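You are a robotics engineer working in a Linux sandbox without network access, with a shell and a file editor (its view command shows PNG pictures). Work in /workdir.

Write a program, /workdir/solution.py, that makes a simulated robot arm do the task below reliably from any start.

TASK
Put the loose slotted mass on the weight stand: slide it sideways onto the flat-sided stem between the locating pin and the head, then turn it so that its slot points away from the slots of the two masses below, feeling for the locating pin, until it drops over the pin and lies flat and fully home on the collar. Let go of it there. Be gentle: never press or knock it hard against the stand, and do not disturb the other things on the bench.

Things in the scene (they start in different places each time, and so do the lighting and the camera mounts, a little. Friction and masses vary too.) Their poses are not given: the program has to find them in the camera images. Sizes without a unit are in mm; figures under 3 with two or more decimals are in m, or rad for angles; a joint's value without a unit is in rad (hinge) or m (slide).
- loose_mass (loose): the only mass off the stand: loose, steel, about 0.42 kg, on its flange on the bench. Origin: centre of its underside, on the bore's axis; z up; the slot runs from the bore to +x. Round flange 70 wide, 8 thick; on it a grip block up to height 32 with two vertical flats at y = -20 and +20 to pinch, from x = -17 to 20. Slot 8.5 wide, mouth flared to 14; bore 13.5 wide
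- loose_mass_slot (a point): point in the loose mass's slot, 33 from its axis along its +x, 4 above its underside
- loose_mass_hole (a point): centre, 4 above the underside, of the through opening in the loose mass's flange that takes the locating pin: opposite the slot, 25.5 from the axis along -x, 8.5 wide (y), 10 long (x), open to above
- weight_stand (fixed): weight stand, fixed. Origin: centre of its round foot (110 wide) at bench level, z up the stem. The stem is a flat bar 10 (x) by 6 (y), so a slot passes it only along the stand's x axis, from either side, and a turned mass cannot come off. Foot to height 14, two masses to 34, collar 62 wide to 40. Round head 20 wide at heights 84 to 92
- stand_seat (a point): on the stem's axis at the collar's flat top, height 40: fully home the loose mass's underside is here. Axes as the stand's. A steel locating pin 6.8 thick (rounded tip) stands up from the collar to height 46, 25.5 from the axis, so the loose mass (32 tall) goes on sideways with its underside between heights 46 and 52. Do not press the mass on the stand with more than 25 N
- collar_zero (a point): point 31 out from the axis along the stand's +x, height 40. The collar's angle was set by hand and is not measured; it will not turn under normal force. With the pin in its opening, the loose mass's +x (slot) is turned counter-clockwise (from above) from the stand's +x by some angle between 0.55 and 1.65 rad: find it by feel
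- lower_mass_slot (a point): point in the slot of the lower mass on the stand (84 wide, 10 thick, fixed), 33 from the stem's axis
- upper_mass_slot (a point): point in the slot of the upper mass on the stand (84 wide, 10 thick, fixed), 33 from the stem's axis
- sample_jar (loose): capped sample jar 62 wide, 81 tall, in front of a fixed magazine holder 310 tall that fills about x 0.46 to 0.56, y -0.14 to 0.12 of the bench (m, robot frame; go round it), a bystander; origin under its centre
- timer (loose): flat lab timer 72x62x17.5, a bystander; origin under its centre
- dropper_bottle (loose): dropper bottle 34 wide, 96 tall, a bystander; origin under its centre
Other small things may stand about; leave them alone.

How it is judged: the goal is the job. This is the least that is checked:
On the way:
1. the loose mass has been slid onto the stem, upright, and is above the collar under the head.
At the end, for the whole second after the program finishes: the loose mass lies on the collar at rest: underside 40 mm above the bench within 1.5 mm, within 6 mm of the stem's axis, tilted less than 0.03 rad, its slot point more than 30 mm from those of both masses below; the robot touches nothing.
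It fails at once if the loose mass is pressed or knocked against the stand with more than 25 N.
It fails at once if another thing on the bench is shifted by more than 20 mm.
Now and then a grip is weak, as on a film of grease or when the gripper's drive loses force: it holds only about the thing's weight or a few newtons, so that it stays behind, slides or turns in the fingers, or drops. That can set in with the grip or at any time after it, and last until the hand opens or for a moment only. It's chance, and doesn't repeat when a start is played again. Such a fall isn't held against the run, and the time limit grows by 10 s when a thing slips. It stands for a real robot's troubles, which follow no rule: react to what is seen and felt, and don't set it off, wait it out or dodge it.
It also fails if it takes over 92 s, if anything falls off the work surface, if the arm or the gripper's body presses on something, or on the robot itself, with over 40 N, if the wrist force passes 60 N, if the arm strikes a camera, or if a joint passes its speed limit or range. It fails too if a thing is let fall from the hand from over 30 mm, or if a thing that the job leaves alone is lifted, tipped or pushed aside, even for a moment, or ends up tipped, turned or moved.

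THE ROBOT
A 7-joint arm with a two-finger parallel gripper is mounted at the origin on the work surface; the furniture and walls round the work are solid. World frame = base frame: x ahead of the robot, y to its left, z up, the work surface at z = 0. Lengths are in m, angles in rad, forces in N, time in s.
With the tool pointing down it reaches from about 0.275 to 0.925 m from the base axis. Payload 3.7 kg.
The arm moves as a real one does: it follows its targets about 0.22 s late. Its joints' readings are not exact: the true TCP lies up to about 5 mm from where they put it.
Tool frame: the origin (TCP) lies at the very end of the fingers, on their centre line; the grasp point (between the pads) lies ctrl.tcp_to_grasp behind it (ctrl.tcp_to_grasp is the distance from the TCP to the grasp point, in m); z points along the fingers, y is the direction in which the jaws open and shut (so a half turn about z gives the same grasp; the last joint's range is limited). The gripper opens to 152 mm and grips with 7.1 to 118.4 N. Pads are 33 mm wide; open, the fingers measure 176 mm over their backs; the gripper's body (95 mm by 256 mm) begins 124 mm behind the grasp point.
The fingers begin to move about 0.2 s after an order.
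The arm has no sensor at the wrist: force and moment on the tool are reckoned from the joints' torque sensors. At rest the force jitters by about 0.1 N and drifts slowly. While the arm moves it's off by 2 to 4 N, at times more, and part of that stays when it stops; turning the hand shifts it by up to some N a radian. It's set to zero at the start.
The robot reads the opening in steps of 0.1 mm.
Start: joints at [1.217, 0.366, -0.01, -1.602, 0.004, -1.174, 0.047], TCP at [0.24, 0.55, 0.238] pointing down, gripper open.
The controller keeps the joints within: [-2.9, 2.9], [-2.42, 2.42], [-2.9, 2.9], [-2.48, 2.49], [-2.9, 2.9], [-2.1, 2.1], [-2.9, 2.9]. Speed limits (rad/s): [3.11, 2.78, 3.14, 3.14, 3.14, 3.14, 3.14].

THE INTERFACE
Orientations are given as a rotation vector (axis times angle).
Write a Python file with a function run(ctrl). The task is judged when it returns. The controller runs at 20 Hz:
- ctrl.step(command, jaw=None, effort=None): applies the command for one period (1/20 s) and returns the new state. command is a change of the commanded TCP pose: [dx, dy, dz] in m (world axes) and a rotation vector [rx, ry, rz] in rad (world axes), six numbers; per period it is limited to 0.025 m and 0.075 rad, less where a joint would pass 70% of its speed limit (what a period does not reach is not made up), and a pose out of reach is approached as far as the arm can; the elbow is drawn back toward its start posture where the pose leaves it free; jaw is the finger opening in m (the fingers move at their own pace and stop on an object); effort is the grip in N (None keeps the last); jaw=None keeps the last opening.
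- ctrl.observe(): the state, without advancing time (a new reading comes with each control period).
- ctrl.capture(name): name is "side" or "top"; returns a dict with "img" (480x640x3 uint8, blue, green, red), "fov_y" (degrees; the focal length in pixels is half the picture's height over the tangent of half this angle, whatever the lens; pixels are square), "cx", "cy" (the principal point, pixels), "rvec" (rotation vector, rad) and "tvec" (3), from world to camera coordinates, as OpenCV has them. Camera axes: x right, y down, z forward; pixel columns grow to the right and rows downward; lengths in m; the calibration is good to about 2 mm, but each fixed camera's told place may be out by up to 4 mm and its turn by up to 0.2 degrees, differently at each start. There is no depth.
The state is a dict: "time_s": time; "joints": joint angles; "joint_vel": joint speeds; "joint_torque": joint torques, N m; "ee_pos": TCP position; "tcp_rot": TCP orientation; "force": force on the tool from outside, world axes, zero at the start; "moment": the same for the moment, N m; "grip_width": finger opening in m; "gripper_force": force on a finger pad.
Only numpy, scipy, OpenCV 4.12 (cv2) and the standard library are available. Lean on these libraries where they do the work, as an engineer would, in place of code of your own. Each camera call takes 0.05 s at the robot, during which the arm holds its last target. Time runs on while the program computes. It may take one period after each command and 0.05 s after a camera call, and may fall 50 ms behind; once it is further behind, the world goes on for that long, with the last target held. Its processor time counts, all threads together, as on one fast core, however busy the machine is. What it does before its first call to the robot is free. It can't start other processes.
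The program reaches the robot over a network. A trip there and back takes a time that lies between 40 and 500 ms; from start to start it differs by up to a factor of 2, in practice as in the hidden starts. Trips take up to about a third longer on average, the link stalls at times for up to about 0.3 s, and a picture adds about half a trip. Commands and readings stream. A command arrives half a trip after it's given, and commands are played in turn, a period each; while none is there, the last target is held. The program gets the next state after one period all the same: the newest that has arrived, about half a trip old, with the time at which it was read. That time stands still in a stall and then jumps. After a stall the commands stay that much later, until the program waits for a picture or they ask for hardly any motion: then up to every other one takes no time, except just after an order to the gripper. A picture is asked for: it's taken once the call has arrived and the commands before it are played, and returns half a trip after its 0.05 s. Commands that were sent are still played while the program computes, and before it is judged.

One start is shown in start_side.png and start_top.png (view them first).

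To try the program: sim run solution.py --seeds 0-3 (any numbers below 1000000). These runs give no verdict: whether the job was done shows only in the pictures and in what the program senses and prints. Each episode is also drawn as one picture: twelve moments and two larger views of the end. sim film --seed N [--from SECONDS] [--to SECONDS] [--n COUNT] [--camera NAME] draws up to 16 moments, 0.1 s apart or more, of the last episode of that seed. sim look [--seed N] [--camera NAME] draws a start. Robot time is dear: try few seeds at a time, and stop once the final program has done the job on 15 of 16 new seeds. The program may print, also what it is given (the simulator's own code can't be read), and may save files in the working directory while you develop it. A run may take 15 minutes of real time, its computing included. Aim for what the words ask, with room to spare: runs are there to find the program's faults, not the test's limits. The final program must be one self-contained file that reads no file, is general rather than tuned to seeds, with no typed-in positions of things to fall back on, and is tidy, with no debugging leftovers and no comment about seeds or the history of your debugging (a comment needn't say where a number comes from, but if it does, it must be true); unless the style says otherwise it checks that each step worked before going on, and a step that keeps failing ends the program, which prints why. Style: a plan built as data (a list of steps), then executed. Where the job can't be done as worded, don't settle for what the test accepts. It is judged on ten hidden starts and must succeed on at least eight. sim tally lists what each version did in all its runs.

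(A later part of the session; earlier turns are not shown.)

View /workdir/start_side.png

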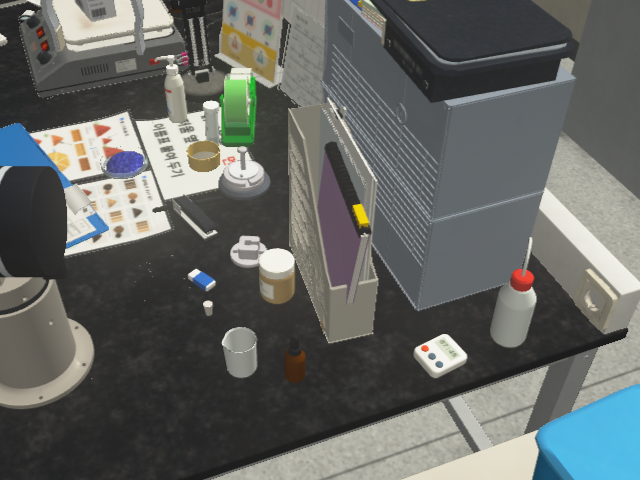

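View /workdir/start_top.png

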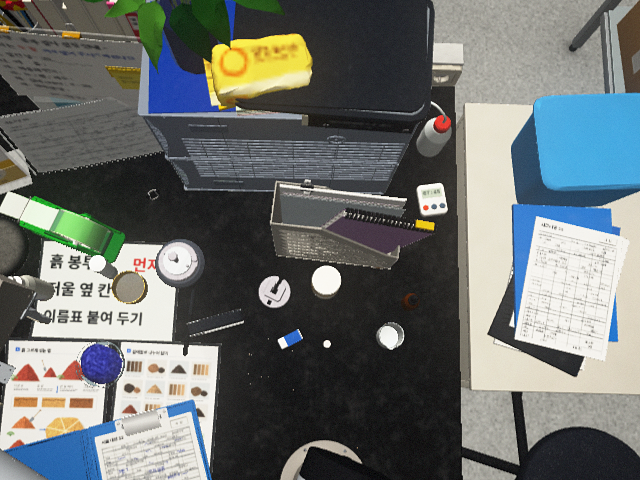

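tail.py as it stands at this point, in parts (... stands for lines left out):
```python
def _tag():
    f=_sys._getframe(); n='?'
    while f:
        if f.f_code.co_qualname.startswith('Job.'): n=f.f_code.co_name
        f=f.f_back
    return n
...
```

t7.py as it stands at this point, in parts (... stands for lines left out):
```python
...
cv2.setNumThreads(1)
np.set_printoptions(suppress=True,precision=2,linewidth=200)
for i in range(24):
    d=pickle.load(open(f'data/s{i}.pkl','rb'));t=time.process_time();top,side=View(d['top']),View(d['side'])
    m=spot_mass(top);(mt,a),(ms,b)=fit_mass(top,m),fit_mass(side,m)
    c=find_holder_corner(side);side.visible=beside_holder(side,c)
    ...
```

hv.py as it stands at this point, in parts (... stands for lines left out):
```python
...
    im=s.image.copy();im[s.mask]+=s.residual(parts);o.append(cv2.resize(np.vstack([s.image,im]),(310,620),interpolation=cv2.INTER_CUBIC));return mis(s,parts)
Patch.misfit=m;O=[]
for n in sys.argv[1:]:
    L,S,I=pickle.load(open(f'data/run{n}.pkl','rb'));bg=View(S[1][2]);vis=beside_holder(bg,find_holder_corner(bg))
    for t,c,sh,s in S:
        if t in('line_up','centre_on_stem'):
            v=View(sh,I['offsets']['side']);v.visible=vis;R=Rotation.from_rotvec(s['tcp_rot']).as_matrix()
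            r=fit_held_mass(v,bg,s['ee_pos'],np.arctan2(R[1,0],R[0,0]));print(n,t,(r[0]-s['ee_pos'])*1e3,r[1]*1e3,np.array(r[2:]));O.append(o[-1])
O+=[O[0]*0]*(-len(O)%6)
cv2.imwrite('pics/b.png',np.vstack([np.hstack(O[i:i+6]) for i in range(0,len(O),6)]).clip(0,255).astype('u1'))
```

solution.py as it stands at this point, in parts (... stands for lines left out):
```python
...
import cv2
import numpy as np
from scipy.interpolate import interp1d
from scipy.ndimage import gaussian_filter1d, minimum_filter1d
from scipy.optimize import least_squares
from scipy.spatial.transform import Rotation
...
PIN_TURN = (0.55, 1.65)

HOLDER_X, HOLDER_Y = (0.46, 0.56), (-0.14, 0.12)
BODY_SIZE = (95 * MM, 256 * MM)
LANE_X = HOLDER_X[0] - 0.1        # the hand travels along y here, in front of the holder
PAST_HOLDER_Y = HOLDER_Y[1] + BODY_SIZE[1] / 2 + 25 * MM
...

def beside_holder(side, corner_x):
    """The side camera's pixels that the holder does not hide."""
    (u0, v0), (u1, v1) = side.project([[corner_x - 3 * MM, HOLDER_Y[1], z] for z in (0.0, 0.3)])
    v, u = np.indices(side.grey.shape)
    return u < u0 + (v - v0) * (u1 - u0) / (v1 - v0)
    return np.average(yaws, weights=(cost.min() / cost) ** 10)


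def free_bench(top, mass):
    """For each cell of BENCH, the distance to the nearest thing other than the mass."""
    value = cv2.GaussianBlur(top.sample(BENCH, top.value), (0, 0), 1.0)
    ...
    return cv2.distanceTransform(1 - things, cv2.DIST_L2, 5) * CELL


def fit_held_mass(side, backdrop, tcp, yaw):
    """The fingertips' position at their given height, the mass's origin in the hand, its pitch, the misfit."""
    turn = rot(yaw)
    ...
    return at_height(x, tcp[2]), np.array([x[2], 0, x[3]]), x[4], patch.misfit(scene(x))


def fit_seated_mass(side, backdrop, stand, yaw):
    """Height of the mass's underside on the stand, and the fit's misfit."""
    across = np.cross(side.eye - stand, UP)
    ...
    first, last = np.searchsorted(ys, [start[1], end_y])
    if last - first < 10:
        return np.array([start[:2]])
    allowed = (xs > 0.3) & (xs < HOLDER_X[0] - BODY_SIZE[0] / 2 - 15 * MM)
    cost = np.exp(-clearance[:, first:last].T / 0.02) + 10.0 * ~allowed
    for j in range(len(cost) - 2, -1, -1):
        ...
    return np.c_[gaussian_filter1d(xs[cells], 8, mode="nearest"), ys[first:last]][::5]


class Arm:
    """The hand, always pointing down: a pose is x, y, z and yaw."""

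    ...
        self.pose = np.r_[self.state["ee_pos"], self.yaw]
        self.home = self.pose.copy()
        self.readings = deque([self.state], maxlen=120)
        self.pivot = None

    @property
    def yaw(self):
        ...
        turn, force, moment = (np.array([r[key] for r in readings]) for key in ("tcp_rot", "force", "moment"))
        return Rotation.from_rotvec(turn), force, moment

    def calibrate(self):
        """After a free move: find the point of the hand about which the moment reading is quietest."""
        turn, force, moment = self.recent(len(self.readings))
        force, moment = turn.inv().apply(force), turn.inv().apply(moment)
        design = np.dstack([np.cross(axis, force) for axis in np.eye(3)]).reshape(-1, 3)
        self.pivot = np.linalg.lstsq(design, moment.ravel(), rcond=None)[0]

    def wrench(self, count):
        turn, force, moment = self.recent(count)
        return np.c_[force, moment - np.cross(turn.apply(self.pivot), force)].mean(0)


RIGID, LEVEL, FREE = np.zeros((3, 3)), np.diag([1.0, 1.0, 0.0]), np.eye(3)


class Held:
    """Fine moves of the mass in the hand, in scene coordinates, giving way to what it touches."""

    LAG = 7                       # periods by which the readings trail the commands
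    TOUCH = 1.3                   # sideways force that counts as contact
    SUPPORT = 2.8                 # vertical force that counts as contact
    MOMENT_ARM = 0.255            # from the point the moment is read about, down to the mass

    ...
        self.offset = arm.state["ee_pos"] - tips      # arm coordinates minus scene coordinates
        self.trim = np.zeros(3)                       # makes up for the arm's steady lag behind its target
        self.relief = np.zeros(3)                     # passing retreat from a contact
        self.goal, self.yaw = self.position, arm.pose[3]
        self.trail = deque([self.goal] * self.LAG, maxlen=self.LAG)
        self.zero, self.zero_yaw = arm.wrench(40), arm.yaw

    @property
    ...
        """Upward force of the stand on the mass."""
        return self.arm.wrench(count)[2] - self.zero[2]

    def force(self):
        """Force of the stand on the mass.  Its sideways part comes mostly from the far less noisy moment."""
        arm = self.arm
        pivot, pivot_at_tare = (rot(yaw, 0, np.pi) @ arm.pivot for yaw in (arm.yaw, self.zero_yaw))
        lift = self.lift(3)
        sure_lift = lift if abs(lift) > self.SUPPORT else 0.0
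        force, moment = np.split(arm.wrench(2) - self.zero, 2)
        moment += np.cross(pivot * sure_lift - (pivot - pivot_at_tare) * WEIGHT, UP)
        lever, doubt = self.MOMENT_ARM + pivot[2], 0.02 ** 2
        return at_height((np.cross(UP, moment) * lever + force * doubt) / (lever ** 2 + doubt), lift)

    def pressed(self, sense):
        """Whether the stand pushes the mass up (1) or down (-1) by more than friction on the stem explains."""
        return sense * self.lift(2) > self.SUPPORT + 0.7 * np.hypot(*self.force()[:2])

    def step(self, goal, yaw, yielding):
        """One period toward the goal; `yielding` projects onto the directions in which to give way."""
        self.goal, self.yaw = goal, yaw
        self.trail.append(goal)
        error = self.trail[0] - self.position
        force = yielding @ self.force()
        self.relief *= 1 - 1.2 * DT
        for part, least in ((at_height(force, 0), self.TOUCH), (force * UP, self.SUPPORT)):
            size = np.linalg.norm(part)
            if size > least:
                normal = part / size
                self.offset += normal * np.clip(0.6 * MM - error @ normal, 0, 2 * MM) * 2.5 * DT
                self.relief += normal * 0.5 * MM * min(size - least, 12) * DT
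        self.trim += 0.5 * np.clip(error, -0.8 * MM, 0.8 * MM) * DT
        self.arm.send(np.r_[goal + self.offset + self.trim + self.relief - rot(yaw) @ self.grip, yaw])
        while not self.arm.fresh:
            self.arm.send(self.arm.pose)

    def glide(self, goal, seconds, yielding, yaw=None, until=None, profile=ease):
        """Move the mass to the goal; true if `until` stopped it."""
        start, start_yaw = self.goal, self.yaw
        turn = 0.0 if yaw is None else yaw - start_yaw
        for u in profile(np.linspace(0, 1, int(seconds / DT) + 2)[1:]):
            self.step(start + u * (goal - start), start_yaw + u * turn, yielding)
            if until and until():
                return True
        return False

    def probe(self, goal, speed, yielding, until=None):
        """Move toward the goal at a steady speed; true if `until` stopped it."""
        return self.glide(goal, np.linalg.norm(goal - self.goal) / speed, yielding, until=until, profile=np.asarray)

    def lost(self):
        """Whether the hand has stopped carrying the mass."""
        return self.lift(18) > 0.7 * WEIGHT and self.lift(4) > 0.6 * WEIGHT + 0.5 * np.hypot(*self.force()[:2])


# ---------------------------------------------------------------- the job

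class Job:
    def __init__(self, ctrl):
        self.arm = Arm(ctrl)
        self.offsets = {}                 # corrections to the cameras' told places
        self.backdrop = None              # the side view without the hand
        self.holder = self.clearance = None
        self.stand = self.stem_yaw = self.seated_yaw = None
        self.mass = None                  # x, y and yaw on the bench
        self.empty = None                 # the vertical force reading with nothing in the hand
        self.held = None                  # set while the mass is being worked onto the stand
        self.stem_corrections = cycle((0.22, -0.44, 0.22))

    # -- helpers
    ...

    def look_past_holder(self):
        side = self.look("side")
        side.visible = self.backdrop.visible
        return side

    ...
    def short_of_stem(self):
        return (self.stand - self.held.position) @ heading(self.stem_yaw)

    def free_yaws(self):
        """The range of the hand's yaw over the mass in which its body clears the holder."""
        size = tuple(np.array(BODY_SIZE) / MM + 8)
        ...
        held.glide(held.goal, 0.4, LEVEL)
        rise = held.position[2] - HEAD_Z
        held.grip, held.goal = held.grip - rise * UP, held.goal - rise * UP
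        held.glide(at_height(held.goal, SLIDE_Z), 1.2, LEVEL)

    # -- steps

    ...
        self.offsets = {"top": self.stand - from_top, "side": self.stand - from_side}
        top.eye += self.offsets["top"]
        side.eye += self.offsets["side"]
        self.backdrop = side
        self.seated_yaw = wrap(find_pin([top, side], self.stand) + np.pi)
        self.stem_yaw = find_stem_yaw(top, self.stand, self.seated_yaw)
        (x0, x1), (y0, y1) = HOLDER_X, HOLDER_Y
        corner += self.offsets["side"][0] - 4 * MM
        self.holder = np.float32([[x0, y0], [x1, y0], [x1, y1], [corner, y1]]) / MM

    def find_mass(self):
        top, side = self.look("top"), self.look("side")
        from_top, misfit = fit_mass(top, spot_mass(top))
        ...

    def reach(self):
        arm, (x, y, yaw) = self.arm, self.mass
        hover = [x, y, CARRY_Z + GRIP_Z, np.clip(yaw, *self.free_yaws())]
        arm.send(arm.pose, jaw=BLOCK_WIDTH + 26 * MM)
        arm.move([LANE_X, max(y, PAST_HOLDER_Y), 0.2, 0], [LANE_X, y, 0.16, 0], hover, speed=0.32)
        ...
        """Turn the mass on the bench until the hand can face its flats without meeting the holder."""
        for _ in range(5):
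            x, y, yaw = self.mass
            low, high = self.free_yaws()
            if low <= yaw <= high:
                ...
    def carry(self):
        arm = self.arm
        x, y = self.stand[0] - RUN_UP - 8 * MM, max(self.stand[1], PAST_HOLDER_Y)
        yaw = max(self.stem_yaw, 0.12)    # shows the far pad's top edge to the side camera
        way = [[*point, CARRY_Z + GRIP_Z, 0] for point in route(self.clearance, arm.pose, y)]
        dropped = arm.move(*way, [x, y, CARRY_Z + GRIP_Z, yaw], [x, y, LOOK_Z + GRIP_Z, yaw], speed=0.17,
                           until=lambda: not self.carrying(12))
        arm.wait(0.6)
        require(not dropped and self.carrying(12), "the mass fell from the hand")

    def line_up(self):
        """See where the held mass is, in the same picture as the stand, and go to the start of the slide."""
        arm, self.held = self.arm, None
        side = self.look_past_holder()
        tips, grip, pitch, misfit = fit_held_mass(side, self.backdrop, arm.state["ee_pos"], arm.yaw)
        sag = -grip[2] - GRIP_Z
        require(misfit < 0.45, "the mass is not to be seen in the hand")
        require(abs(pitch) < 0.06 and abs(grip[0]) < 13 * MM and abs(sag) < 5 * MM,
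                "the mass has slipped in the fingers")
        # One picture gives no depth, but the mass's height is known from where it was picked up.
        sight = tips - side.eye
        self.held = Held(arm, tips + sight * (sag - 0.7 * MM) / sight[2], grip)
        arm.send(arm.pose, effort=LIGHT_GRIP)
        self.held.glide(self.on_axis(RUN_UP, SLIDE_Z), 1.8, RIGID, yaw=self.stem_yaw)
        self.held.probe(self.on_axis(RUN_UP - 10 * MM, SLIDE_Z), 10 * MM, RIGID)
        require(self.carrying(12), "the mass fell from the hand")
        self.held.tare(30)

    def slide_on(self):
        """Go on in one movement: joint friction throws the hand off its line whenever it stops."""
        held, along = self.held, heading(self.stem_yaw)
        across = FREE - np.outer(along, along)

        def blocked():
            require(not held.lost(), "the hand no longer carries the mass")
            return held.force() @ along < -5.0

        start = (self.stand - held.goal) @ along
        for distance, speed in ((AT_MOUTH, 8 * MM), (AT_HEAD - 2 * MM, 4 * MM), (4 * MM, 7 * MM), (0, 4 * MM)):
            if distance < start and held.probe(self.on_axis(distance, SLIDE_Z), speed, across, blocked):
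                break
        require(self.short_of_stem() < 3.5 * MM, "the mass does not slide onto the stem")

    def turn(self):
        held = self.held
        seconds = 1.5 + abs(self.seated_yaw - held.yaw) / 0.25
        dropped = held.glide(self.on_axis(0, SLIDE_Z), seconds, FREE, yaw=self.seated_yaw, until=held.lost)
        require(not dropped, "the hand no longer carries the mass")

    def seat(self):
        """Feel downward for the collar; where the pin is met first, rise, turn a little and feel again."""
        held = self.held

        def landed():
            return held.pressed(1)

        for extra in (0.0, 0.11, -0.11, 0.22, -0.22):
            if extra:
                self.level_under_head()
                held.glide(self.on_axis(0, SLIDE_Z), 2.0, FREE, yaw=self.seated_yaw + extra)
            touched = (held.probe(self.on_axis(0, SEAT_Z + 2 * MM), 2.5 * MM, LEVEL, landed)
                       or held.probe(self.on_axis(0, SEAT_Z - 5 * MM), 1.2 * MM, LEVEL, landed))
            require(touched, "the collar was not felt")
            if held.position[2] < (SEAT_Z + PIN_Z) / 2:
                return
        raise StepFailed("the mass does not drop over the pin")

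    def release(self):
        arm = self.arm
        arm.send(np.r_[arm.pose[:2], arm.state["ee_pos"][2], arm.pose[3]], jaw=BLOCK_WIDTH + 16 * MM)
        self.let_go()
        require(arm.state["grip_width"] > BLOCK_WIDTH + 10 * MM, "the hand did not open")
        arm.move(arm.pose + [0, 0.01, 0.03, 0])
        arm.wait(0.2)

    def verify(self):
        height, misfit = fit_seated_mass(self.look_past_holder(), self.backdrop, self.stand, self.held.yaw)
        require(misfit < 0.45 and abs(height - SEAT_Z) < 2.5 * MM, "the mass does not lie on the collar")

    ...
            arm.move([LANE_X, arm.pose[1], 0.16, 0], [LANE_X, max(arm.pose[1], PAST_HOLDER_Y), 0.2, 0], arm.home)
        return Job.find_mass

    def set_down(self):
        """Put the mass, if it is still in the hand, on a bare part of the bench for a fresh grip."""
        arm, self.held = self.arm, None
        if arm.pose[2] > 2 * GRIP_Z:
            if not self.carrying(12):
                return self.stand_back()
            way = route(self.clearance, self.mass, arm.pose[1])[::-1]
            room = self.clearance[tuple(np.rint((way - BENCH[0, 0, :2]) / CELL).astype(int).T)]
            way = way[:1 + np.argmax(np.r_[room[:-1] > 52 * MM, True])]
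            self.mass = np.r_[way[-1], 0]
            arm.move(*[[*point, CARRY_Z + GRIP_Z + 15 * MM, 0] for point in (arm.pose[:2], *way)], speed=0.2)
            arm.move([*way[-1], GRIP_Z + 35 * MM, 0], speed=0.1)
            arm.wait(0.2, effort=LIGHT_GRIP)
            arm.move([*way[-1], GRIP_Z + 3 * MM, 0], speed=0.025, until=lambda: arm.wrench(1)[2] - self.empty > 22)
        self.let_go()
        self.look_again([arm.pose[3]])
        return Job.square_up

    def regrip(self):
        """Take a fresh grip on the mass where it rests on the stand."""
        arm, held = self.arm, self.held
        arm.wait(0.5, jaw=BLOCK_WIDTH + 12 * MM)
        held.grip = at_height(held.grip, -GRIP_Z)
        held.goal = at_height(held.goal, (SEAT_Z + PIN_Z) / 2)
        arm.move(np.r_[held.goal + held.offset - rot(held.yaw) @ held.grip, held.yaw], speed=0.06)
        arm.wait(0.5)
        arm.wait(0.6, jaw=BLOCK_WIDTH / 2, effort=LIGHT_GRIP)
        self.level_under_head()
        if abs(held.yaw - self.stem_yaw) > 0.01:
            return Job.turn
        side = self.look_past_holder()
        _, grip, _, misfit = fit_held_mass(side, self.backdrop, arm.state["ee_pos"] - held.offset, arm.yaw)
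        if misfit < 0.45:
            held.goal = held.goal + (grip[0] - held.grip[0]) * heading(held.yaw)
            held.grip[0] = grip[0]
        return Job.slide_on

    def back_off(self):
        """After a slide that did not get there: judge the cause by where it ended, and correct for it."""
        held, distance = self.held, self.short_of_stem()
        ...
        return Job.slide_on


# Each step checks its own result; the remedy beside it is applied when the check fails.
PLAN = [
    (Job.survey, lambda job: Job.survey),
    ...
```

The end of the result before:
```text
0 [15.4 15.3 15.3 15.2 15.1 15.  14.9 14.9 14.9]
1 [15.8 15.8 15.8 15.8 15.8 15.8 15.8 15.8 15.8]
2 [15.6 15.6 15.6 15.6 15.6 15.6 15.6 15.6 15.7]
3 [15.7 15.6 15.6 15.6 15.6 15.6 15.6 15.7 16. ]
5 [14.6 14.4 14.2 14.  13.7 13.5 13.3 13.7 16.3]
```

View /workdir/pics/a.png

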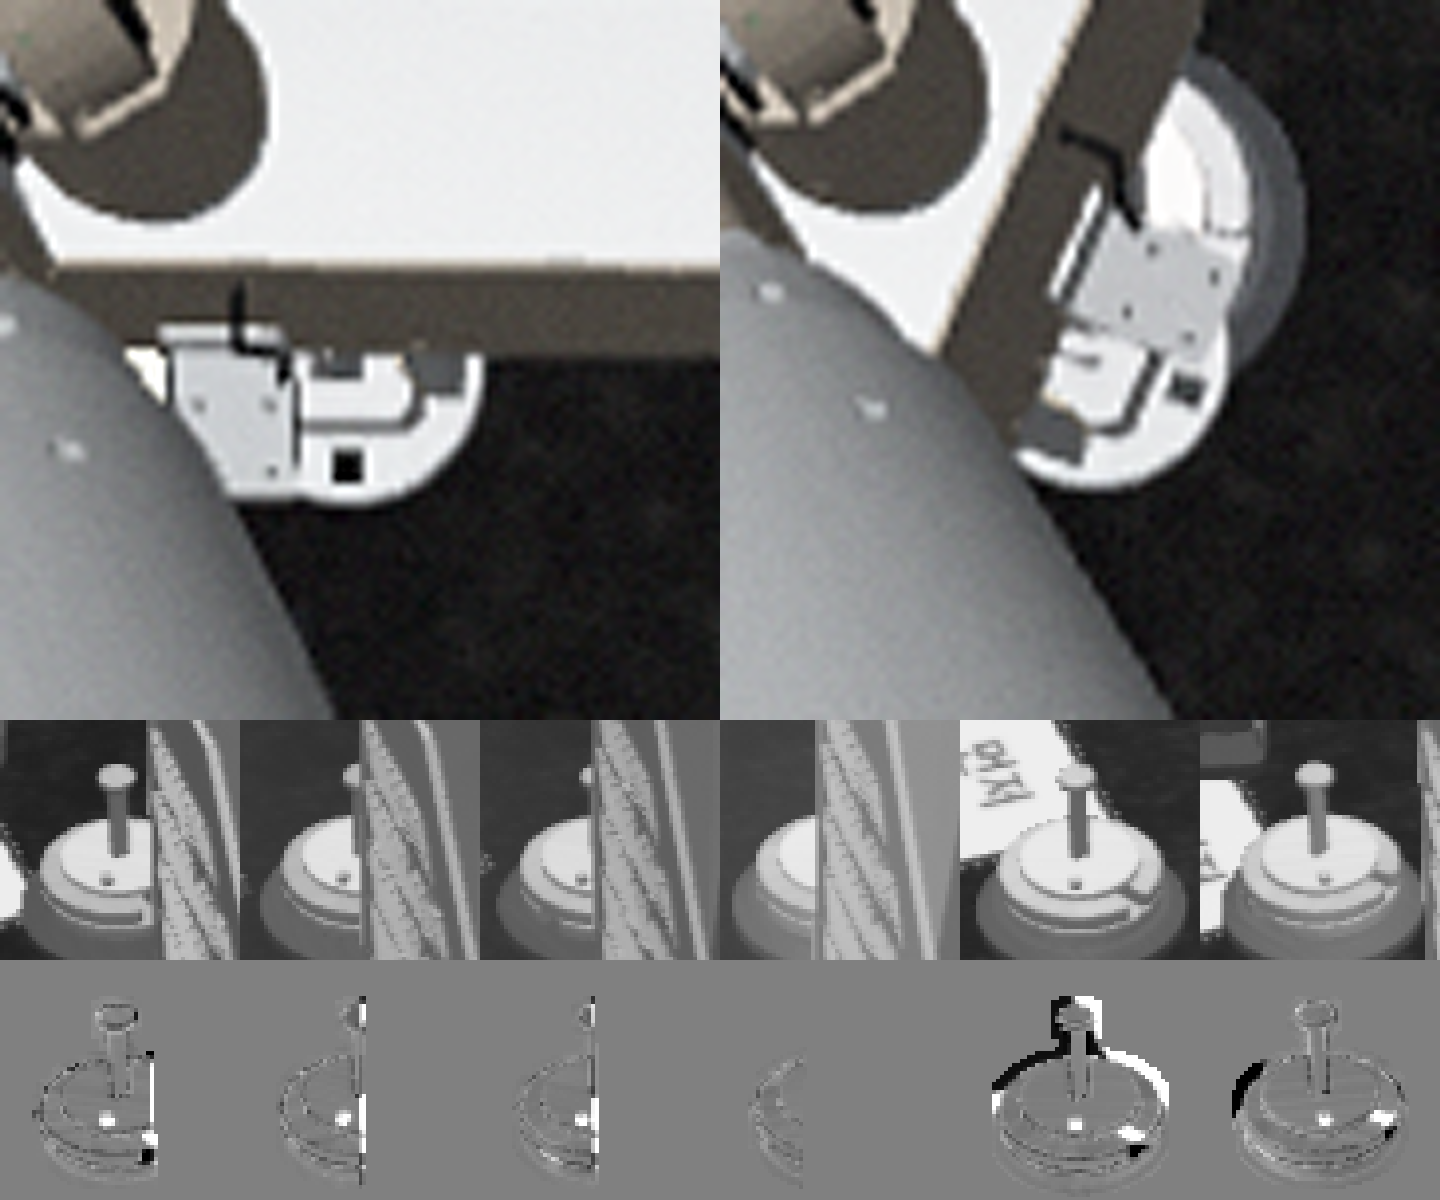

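```bash
cd /workdir; cat > ed.py <<'E'
s=open('solution.py').read()
def cut(a,b,new):
    global s
    i=s.index(a);j=s.index(b,i) if b else len(s);s=s[:i]+new+s[j:]
def rep(a,b):
    global s
    assert s.count(a)==1,(a,s.count(a));s=s.replace(a,b)
def save(): open('solution.py','w').write(s)
E
python3 - <<'E'
from ed import *
cut('FINGER = ','STEM =','''FINGER = [Prism(mirrored((16.5, 4.5), (15, 6), (-15, 6), (-16.5, 4.5)), 0, 135, 4, 4)]
''')
rep('BODY_SIZE = (95 * MM, 256 * MM)','BODY_SIZE = (68 * MM, 256 * MM)   # the gripper\'s body without the bracket in the middle of its back')
rep('corner_x - 3 * MM','corner_x - 5 * MM')
cut('def free_bench','def fit_seated_mass','''def things_on_bench(top, leaving_out, radius):
    """The cells of BENCH that do not show the dark bench, other than those round one place."""
    value = cv2.GaussianBlur(top.sample(BENCH, top.value), (0, 0), 1.0)
    elsewhere = np.linalg.norm(BENCH[..., :2] - leaving_out[:2], axis=-1) > radius
    return np.uint8((value > 1.3 * np.percentile(value, 25) + 8) & elsewhere)


def free_bench(top, mass):
    """For each cell of BENCH, the distance to the nearest thing other than the mass."""
    things = cv2.morphologyEx(things_on_bench(top, mass, 42 * MM), cv2.MORPH_OPEN, np.ones((3, 3)))
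    return cv2.distanceTransform(1 - things, cv2.DIST_L2, 5) * CELL


def find_furniture(top, stand):
    """Points of the large things at the back of the bench, all taken to be as tall as the hand."""
    things = things_on_bench(top, stand, 60 * MM) * np.uint8(BENCH[..., 0] > HOLDER_X[1] + 20 * MM)
    things = cv2.morphologyEx(things, cv2.MORPH_CLOSE, np.ones((3, 3)))
    large = cv2.morphologyEx(things, cv2.MORPH_OPEN, np.ones((15, 15))) > 0
    return BENCH[large & (BENCH[..., 1] > HOLDER_Y[1] + 25 * MM)]


def past_hand(top, tcp, yaw):
    """The top camera's pixels that neither the hand's body, its bracket nor the forearm beyond them may hide."""
    hidden = np.zeros(top.grey.shape, np.uint8)
    away = np.sign((tcp - top.eye) @ rot(yaw)[:, 1])
    for box in (((-38, 80), (-135, 135), (135, 240)), ((-120, 0), (-22 * away, 135 * away), (125, 170))):
        corners = top.project(tcp + np.array(list(product(*box))) * MM @ rot(yaw).T)
        cv2.fillConvexPoly(hidden, cv2.convexHull(np.int32(np.rint(corners))), 1)
    return hidden == 0


def fit_held_mass(views, backdrops, tcp, yaw):
    """Position of the held mass, how far it is ahead of the fingers, its pitch, and the worse view's misfit."""
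    top, side = views
    turn = rot(yaw)
    near = turn[:, 1] * 26 * MM * np.sign((side.eye - tcp) @ turn[:, 1])

    def fingertips(x):
        return at_height(x[:3] - x[3] * turn[:, 0], tcp[2])

    def scene(x):
        mass, tips = (x[:3], rot(yaw, x[4])), fingertips(x)
        return [(FLANGE, *mass), (FINGER, tips - near, turn), (BLOCK, *mass), (FINGER, tips + near, turn)]

    wide, patch = Patch(side, tcp - 5 * MM * UP, 34), Patch(side, tcp, 24)
    shades = np.float32([0, 1.8, 1, 1, 1]) * np.median(Patch(side, tcp + 15 * MM * UP, 5).image)
    metres_per_pixel = np.linalg.inv((side.project(tcp + np.eye(3)[:2] * MM) - side.project(tcp)).T) * MM
    starts = []
    for ahead, pitch in product(np.arange(-12, 13, 3) * MM, (-0.3, -0.15, 0, 0.15, 0.3)):
        x = np.r_[tcp + turn @ [ahead, 0, -GRIP_Z], ahead, pitch]
        cover = patch.draw(scene(x))
        solid = np.float32(cover[..., 0] < 0.1)
        errors = cv2.matchTemplate(wide.image, cover @ shades, cv2.TM_SQDIFF, mask=solid)
        error, _, place, _ = cv2.minMaxLoc(errors / solid.sum())
        x[:2] += metres_per_pixel @ (wide.corner + place - patch.corner)
        starts.append((error, *x))
    x = np.array(min(starts)[1:])

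    top.visible = past_hand(top, (fingertips(x) + tcp) / 2, yaw)
    patches = [Patch(view, x[:3] + 10 * MM * UP, 23) for view in views]
    for patch, backdrop in zip(patches, backdrops):
        patch.backdrop = patch.crop(backdrop.grey)
    sight = np.r_[x[:3] - side.eye, 0, 0] / (x[2] - side.eye[2])
    x = min((x + sight * rise * MM for rise in range(-14, 7, 2)), key=lambda x: patches[0].misfit(scene(x)))
    x = fit(patches, scene, x, [0.4 * MM] * 4 + [0.015])
    return x[:3], x[3], x[4], max(patch.misfit(scene(x)) for patch in patches)


''')
rep("HOLDER_X[0] - BODY_SIZE[0] / 2 - 15 * MM","HOLDER_X[0] - BODY_SIZE[0] / 2 - 25 * MM")
rep('class Arm:','''def free_yaws(place, obstacles, margin, limit):
    """The range of the hand's yaw at a place in which its body stays clear of the obstacle points."""
    yaws = np.linspace(-limit, limit, 121)
    near = obstacles[:, :2] - place[:2]
    near = near[np.linalg.norm(near, axis=1) < BODY_SIZE[1]]
    reach = np.array(BODY_SIZE) / 2 + margin
    clear = np.array([not (abs(near @ rot(yaw)[:2, :2]) < reach).all(1).any() for yaw in yaws])
    require(clear.any(), "there is no room for the hand")
    runs = label(clear)[0]
    best = yaws[runs == runs[clear][np.argmin(abs(yaws[clear]))]]
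    return best[0], best[-1]


class Arm:''')
rep('gaussian_filter1d, minimum','gaussian_filter1d, label, minimum')
rep("        self.pivot = None\n","        self.pivot = self.bias = None\n")
cut('    def calibrate','RIGID, LEVEL','''    def calibrate(self):
        """After a free move: find the force error that turns with the hand, and the point of the hand
        about which the moment reading is quietest."""
        turn, force, moment = self.recent(len(self.readings))
        swing = (turn.as_matrix() - turn.as_matrix().mean(0))[..., :2].reshape(-1, 2)
        self.bias = np.r_[np.linalg.lstsq(swing, (force - force.mean(0)).ravel(), rcond=None)[0], 0]
        force, moment = turn.inv().apply(force), turn.inv().apply(moment)
        levers = np.dstack([np.cross(axis, force) for axis in np.eye(3)]).reshape(-1, 3)
        self.pivot = np.linalg.lstsq(levers, moment.ravel(), rcond=None)[0]

    def wrench(self, count):
        """Mean of the last readings: the force, and the moment about the pivot."""
        turn, force, moment = self.recent(count)
        return np.c_[force - turn.apply(self.bias), moment - np.cross(turn.apply(self.pivot), force)].mean(0)


''')
rep("SUPPORT = 2.8                 # vertical force that counts as contact","NOISE = 2.8                   # a force reading below this may be error")
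rep('''        self.goal, self.yaw = self.position, arm.pose[3]
''','''        self.goal, self.yaw = self.position, arm.pose[3]
        self.twist = 0.0                              # the mass's yaw minus the hand's
''')
cut('    def force(self)','    def probe','''    def force(self):
        """Force of the stand on the mass, taken as far as possible from the far less noisy moment."""
        arm = self.arm
        pivot, pivot_at_tare = (rot(yaw, 0, np.pi) @ arm.pivot for yaw in (arm.yaw, self.zero_yaw))
        force, moment = np.split(arm.wrench(2) - self.zero, 2)
        moment -= np.cross(pivot - pivot_at_tare, WEIGHT * UP)
        to_moment = np.cross(np.eye(3), -self.MOMENT_ARM * UP - pivot)
        to_force = np.linalg.solve(to_moment.T @ to_moment + 0.03 ** 2 * np.eye(3), to_moment.T)
        rest = force - to_force @ to_moment @ force
        return to_force @ moment + rest * (np.linalg.norm(rest) > self.NOISE)

    def pressed(self, sense):
        """Whether the stand pushes the mass up (1) or down (-1) by more than friction on the stem explains."""
        return sense * self.lift(2) > self.NOISE + 0.7 * np.hypot(*self.force()[:2])

    def step(self, goal, yaw, yielding):
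        """One period toward the goal, giving way in the directions onto which `yielding` projects.
        Returns the sideways force."""
        self.goal, self.yaw = goal, yaw
        self.trail.append(goal)
        error = self.trail[0] - self.position
        sideways = at_height(self.force(), 0)
        contacts = [(UP * sense, abs(self.lift(2)) - self.NOISE) for sense in (1, -1) if self.pressed(sense)]
        contacts.append((sideways, np.linalg.norm(sideways) - self.TOUCH))
        self.relief *= 1 - 1.5 * DT
        for push, excess in contacts:
            push = yielding @ push
            if excess > 0 and np.linalg.norm(push) > 0.3:
                normal = push / np.linalg.norm(push)
                self.offset += normal * np.clip(0.7 * MM - error @ normal, 0, 2 * MM) * 3 * DT
                self.relief += normal * 0.9 * MM * min(excess, 7) * DT
        self.trim += 0.5 * np.clip(error, -0.8 * MM, 0.8 * MM) * DT
        self.arm.send(np.r_[goal + self.offset + self.trim + self.relief - rot(yaw) @ self.grip, yaw])
        while not self.arm.fresh:
            self.arm.send(self.arm.pose)
        return np.linalg.norm(sideways)

    def glide(self, goal, seconds, yielding, yaw=None, until=None, profile=ease):
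        """Move the mass to the goal, pausing while it bears on the stem; true if `until` stopped it."""
        start, start_yaw = self.goal, self.yaw
        turn = 0.0 if yaw is None else yaw - start_yaw
        elapsed, pace, stalled = 0.0, 1.0, 0.0
        while elapsed < seconds:
            elapsed = min(elapsed + pace * DT, seconds)
            u = profile(elapsed / seconds)
            load = self.step(start + u * (goal - start), start_yaw + u * turn, yielding)
            if until and until():
                return True
            easing_off = at_height(goal - start, 0) @ self.force() > load * MM
            pace = np.clip((8 - load) / 5, 0, 1) if yielding.any() and not easing_off else 1.0
            stalled = stalled + DT if pace < 0.4 else 0.0
            require(stalled < 3.0, "the mass is jammed")
        return False

''')
rep('''        self.backdrop = None              # the side view without the hand
        self.holder = self.clearance = None
''','''        self.backdrops = None             # the top and side views without the hand
        self.holder = self.furniture = self.clearance = None
        self.swing = None                 # the range of the hand's yaw over the stand
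''')
rep("side.visible = self.backdrop.visible","side.visible = self.backdrops[1].visible")
cut('    def free_yaws(self)','    def pinch','''    def yaws_over_mass(self):
        return free_yaws(self.mass, np.vstack([self.holder, self.furniture]), 12 * MM, 0.8)

''')
import ed
ed.s=ed.s.replace('self.free_yaws()','self.yaws_over_mass()')
rep('''        held.glide(at_height(held.goal, SLIDE_Z), 1.2, LEVEL)
''','''        held.glide(at_height(held.goal, SLIDE_Z), 0.8, LEVEL)

    def change_grip(self, yaw):
        """Leave the mass resting on the stand, turn the hand to `yaw`, and take the mass up again."""
        arm, held = self.arm, self.held
        arm.wait(0.45, jaw=BLOCK_WIDTH + 26 * MM)
        held.twist, held.yaw = held.twist + held.yaw - yaw, yaw
        held.grip = at_height(BLOCK_CENTRE * heading(held.twist), -GRIP_Z - 3 * MM)
        held.goal = at_height(held.goal, (SEAT_Z + PIN_Z) / 2)
        held.trail.extend([held.goal] * held.LAG)
        held.relief[:] = 0
        arm.move(np.r_[held.goal + held.offset + held.trim - rot(yaw) @ held.grip, yaw], speed=0.17)
        arm.wait(0.5)
        arm.wait(0.6, jaw=BLOCK_WIDTH / 2, effort=LIGHT_GRIP)
        self.level_under_head()
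''')
rep("        self.backdrop = side\n","        self.backdrops = top, side\n")
cut('        (x0, x1), (y0, y1) = HOLDER_X','    def find_mass','''        x, y = BENCH[..., 0], BENCH[..., 1]
        front = np.interp(y, HOLDER_Y, [HOLDER_X[0], corner + self.offsets["side"][0] - 4 * MM])
        self.holder = BENCH[(x > front - MM) & (x < HOLDER_X[1]) & (y > HOLDER_Y[0]) & (y < HOLDER_Y[1])]
        self.furniture = find_furniture(top, self.stand)
        self.swing = free_yaws(self.stand, self.furniture, 7 * MM, 2.1)
        self.stem_yaw = np.clip(self.stem_yaw, *self.swing)

''')
rep('''        yaw = max(self.stem_yaw, 0.12)    # shows the far pad's top edge to the side camera
''','''        yaw = self.stem_yaw
''')
cut('    def line_up','    def release','''    def line_up(self):
        """See where the held mass is relative to the stand, and run up to the start of the slide."""
        arm = self.arm
        views = self.look("top"), self.look_past_holder()
        tcp, yaw = arm.state["ee_pos"], arm.yaw
        place, ahead, pitch, misfit = fit_held_mass(views, self.backdrops, tcp, yaw)
        grip = np.array([ahead, 0, place[2] - tcp[2]])
        require(misfit < 0.4, "the mass is not to be seen in the hand")
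        require(abs(pitch) < 0.06 and abs(ahead) < 13 * MM and abs(grip[2] + GRIP_Z) < 8 * MM,
                "the mass has slipped in the fingers")
        held = self.held = Held(arm, place - rot(yaw) @ grip, grip)
        arm.send(arm.pose, effort=LIGHT_GRIP)
        start, mouth = self.on_axis(RUN_UP, SLIDE_Z), self.on_axis(AT_MOUTH, SLIDE_Z)
        start[1] = max(start[1], min(mouth[1], PAST_HOLDER_Y - 15 * MM))
        held.glide(start, 1.5, RIGID, yaw=self.stem_yaw)
        held.probe(0.6 * start + 0.4 * mouth, 10 * MM, RIGID)
        require(self.carrying(12), "the mass fell from the hand")
        held.tare(30)

    def slide_on(self):
        """Go on in one movement: joint friction throws the hand off its line whenever it stops."""
        held, along = self.held, heading(self.stem_yaw)
        across = FREE - np.outer(along, along)
        start = (self.stand - held.goal) @ along
        for distance, speed in ((AT_MOUTH, 9 * MM), (AT_HEAD, 4 * MM), (4 * MM, 7 * MM), (0, 4 * MM)):
            if distance < start:
                dropped = held.probe(self.on_axis(distance, SLIDE_Z), speed, across if distance else FREE, held.lost)
                require(not dropped, "the hand no longer carries the mass")
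        require(self.short_of_stem() < 3.5 * MM, "the stem has not reached the bore")

    def turn(self):
        """Turn the pin's opening to the pin, in several strokes if the hand has no room for one."""
        held, (low, high) = self.held, self.swing
        while True:
            end = self.seated_yaw - held.twist
            last = end <= high
            yaw = end if last else min(high, end - 0.3)
            if last or yaw > held.yaw + 0.05:
                dropped = held.glide(self.on_axis(0, SLIDE_Z), 1.2 + abs(yaw - held.yaw) / 0.3, FREE, yaw, held.lost)
                require(not dropped, "the hand no longer carries the mass")
            if last:
                return
            held.probe(self.on_axis(0, PIN_Z - 0.5 * MM), 3 * MM, LEVEL, lambda: held.pressed(1))
            self.change_grip(max(low, held.yaw - max(end - high + 0.15, 0.5)))

    def seat(self):
        """Feel downward for the collar; where the pin is met first, rise, turn a little and feel again."""
        held, first = self.held, self.held.yaw

        def landed():
            return held.pressed(1)

        for extra in (0.0, 0.11, -0.11, 0.22, -0.22):
            if extra:
                self.level_under_head()
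                held.glide(self.on_axis(0, SLIDE_Z), 1.5, FREE, np.clip(first + extra, *self.swing))
            touched = (held.probe(self.on_axis(0, SEAT_Z + 2 * MM), 2.5 * MM, LEVEL, landed)
                       or held.probe(self.on_axis(0, SEAT_Z - 5 * MM), 1.2 * MM, LEVEL, landed))
            require(touched, "the collar was not felt")
            if held.position[2] < (SEAT_Z + PIN_Z) / 2:
                return
        raise StepFailed("the mass does not drop over the pin")

''')
rep('''        height, misfit = fit_seated_mass(self.look_past_holder(), self.backdrop, self.stand, self.held.yaw)''','''        height, misfit = fit_seated_mass(self.look_past_holder(), self.backdrops[1], self.stand, self.seated_yaw)''')
cut('    def set_down','# Each step checks','''    def set_down(self):
        """Put the mass, if it is still in the hand, back where it was picked up, for a fresh grip."""
        arm, self.held, (x, y, yaw) = self.arm, None, self.mass
        if arm.pose[2] > 2 * GRIP_Z and self.carrying(12):
            way = [arm.pose[:2], *route(self.clearance, self.mass, arm.pose[1])[::-1], (x, y)]
            arm.move(*[[*point, CARRY_Z + 2 * GRIP_Z, 0] for point in way], [x, y, 3 * GRIP_Z, yaw], speed=0.2)
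            arm.wait(0.2, effort=LIGHT_GRIP)
            arm.move([x, y, GRIP_Z + 3 * MM, yaw], speed=0.025, until=lambda: arm.wrench(1)[2] - self.empty > 22)
        elif np.hypot(*arm.pose[:2] - (x, y)) > 20 * MM:
            return self.stand_back()
        self.let_go()
        self.look_again([yaw])
        return Job.square_up

    def regrip(self):
        self.change_grip(self.held.yaw)
        return Job.turn

    def back_off(self):
        """After a slide that did not get there: judge the cause by where it ended, and correct for it."""
        held, distance = self.held, self.short_of_stem()
        if held.lost():
            if distance > AT_HEAD - 3 * MM:
                return self.stand_back()
            self.change_grip(held.yaw)
            return Job.slide_on
        held.glide(self.on_axis(distance + 8 * MM, SLIDE_Z), 1.0, RIGID)
        if distance < AT_HEAD + 3 * MM:
            held.offset[2] -= 2 * MM                      # the block met the head
        elif distance > AT_MOUTH - 2 * MM:
            held.offset[2] += 3 * MM                      # the flange met the pin
        else:
            self.stem_yaw = np.clip(self.stem_yaw + next(self.stem_corrections), *self.swing)
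        held.glide(self.on_axis(distance + 16 * MM, SLIDE_Z), 1.6, FREE, self.stem_yaw)
        return Job.slide_on


''')
rep("cycle((0.22, -0.44, 0.22))","cycle((-0.2, 0.4, -0.2))")
save()
t=open('tail.py').read()
i=t.index('def fit_held');j=t.index('_fs=')
t=t[:i]+'''def fit_held_mass(v,b,tcp,yaw):
    r=_fh(v,b,tcp,yaw); print('  held: mass-tcp',(r[0]-tcp)*1e3,'ahead %.1f'%(r[1]*1e3),'pitch %.3f misfit %.2f'%r[2:]); return r
'''+t[j:].replace("'pivot',","'swing',np.array(j.swing),'wall %.3f'%j.furniture[:,0].min(),'pivot',")
t=t.replace("n=f.f_code.co_name","n=n if n=='change_grip' else f.f_code.co_name")
open('tail.py','w').write(t)
E
cat > t7.py <<'E'
from solution import *
import pickle
np.set_printoptions(suppress=True,precision=3,linewidth=200);o=[]
for i in range(24):
    d=pickle.load(open(f'data/s{i}.pkl','rb'));top=View(d['top']);st=spot_stand(top);f=find_furniture(top,st)
    print(i,st[:2],f[f[:,0].argmin()][:2],np.array(free_yaws(st,f,.007,2.1)))
    if i<6:
        t=things_on_bench(View(d['top'][:1]),st,.0)*100;ij=np.rint((f-BENCH[0,0])/CELL).astype(int);t[ij[:,0],ij[:,1]]=255;o.append(t[::-1,::-1])
cv2.imwrite('pics/c.png',np.vstack([np.hstack(o[:3]),np.hstack(o[3:])]))
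E
python3 t7.py
cat > hv.py <<'E'
from solution import *
import solution,pickle,sys
np.set_printoptions(suppress=True,precision=2,linewidth=200)
o=[];mis=Patch.misfit
def m(s,parts):
    im=s.image*s.mask+60*~s.mask;im[s.mask]+=s.residual(parts);o.append(cv2.resize(np.vstack([s.image,im]),(235,470),interpolation=0));return mis(s,parts)
Patch.misfit=m;O=[]
for n in sys.argv[1:]:
    L,S,I=pickle.load(open(f'data/run{n}.pkl','rb'));bg=View(S[0][2]),View(S[1][2]);vis=beside_holder(bg[1],find_holder_corner(bg[1]))
    for t,c,sh,s in S:
        v=View(sh,I['offsets'][c])
        if c=='top': top=v
        elif t=='line_up':
            v.visible=vis;R=Rotation.from_rotvec(s['tcp_rot']).as_matrix()
            r=fit_held_mass((top,v),bg,s['ee_pos'],np.arctan2(R[1,0],R[0,0]));print(n,t,(r[0]-s['ee_pos'])*1e3,r[1]*1e3,np.array(r[2:]));O+=o[-2:]
O+=[O[0]*0]*(-len(O)%8)
cv2.imwrite('pics/b.png',np.vstack([np.hstack(O[i:i+8]) for i in range(0,len(O),8)]).clip(0,255).astype('u1'))
E
```

View /workdir/pics/c.png

```text
0 [0.524 0.272] [0.632 0.146] [-0.735  0.56 ]
1 [0.504 0.33 ] [0.624 0.286] [-1.155  0.735]
2 [0.482 0.276] [0.632 0.146] [-2.1  2.1]
3 [0.46  0.266] [0.628 0.146] [-2.1  2.1]
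4 [0.55  0.292] [0.624 0.182] [-0.56   0.245]
5 [0.538 0.314] [0.628 0.176] [-0.91   0.385]
6 [0.508 0.278] [0.626 0.274] [-0.805  0.7  ]
7 [0.516 0.322] [0.626 0.178] [-1.085  0.595]
8 [0.486 0.326] [0.628 0.146] [-2.1  2.1]
9 [0.55  0.274] [0.632 0.266] [-0.525  0.315]
10 [0.556 0.268] [0.628 0.224] [-0.42   0.245]
11 [0.458 0.288] [0.622 0.15 ] [-2.1  2.1]
12 [0.478 0.328] [0.628 0.148] [-2.1  2.1]
13 [0.552 0.32 ] [0.636 0.146] [-0.875  0.315]
14 [0.538 0.284] [0.626 0.158] [-0.595  0.35 ]
15 [0.526 0.316] [0.628 0.284] [-0.98   0.525]
16 [0.508 0.28 ] [0.624 0.196] [-0.84   0.665]
17 [0.54  0.264] [0.624 0.198] [-0.49  0.35]
18 [0.494 0.31 ] [0.628 0.192] [-1.05   0.945]
19 [0.496 0.328] [0.63  0.146] [-1.155  0.945]
20 [0.478 0.282] [0.626 0.212] [-2.1  2.1]
21 [0.54  0.302] [0.632 0.156] [-0.77   0.385]
22 [0.488 0.262] [0.626 0.146] [-1.155  1.155]
23 [0.528 0.298] [0.63  0.146] [-0.875  0.49 ]
```

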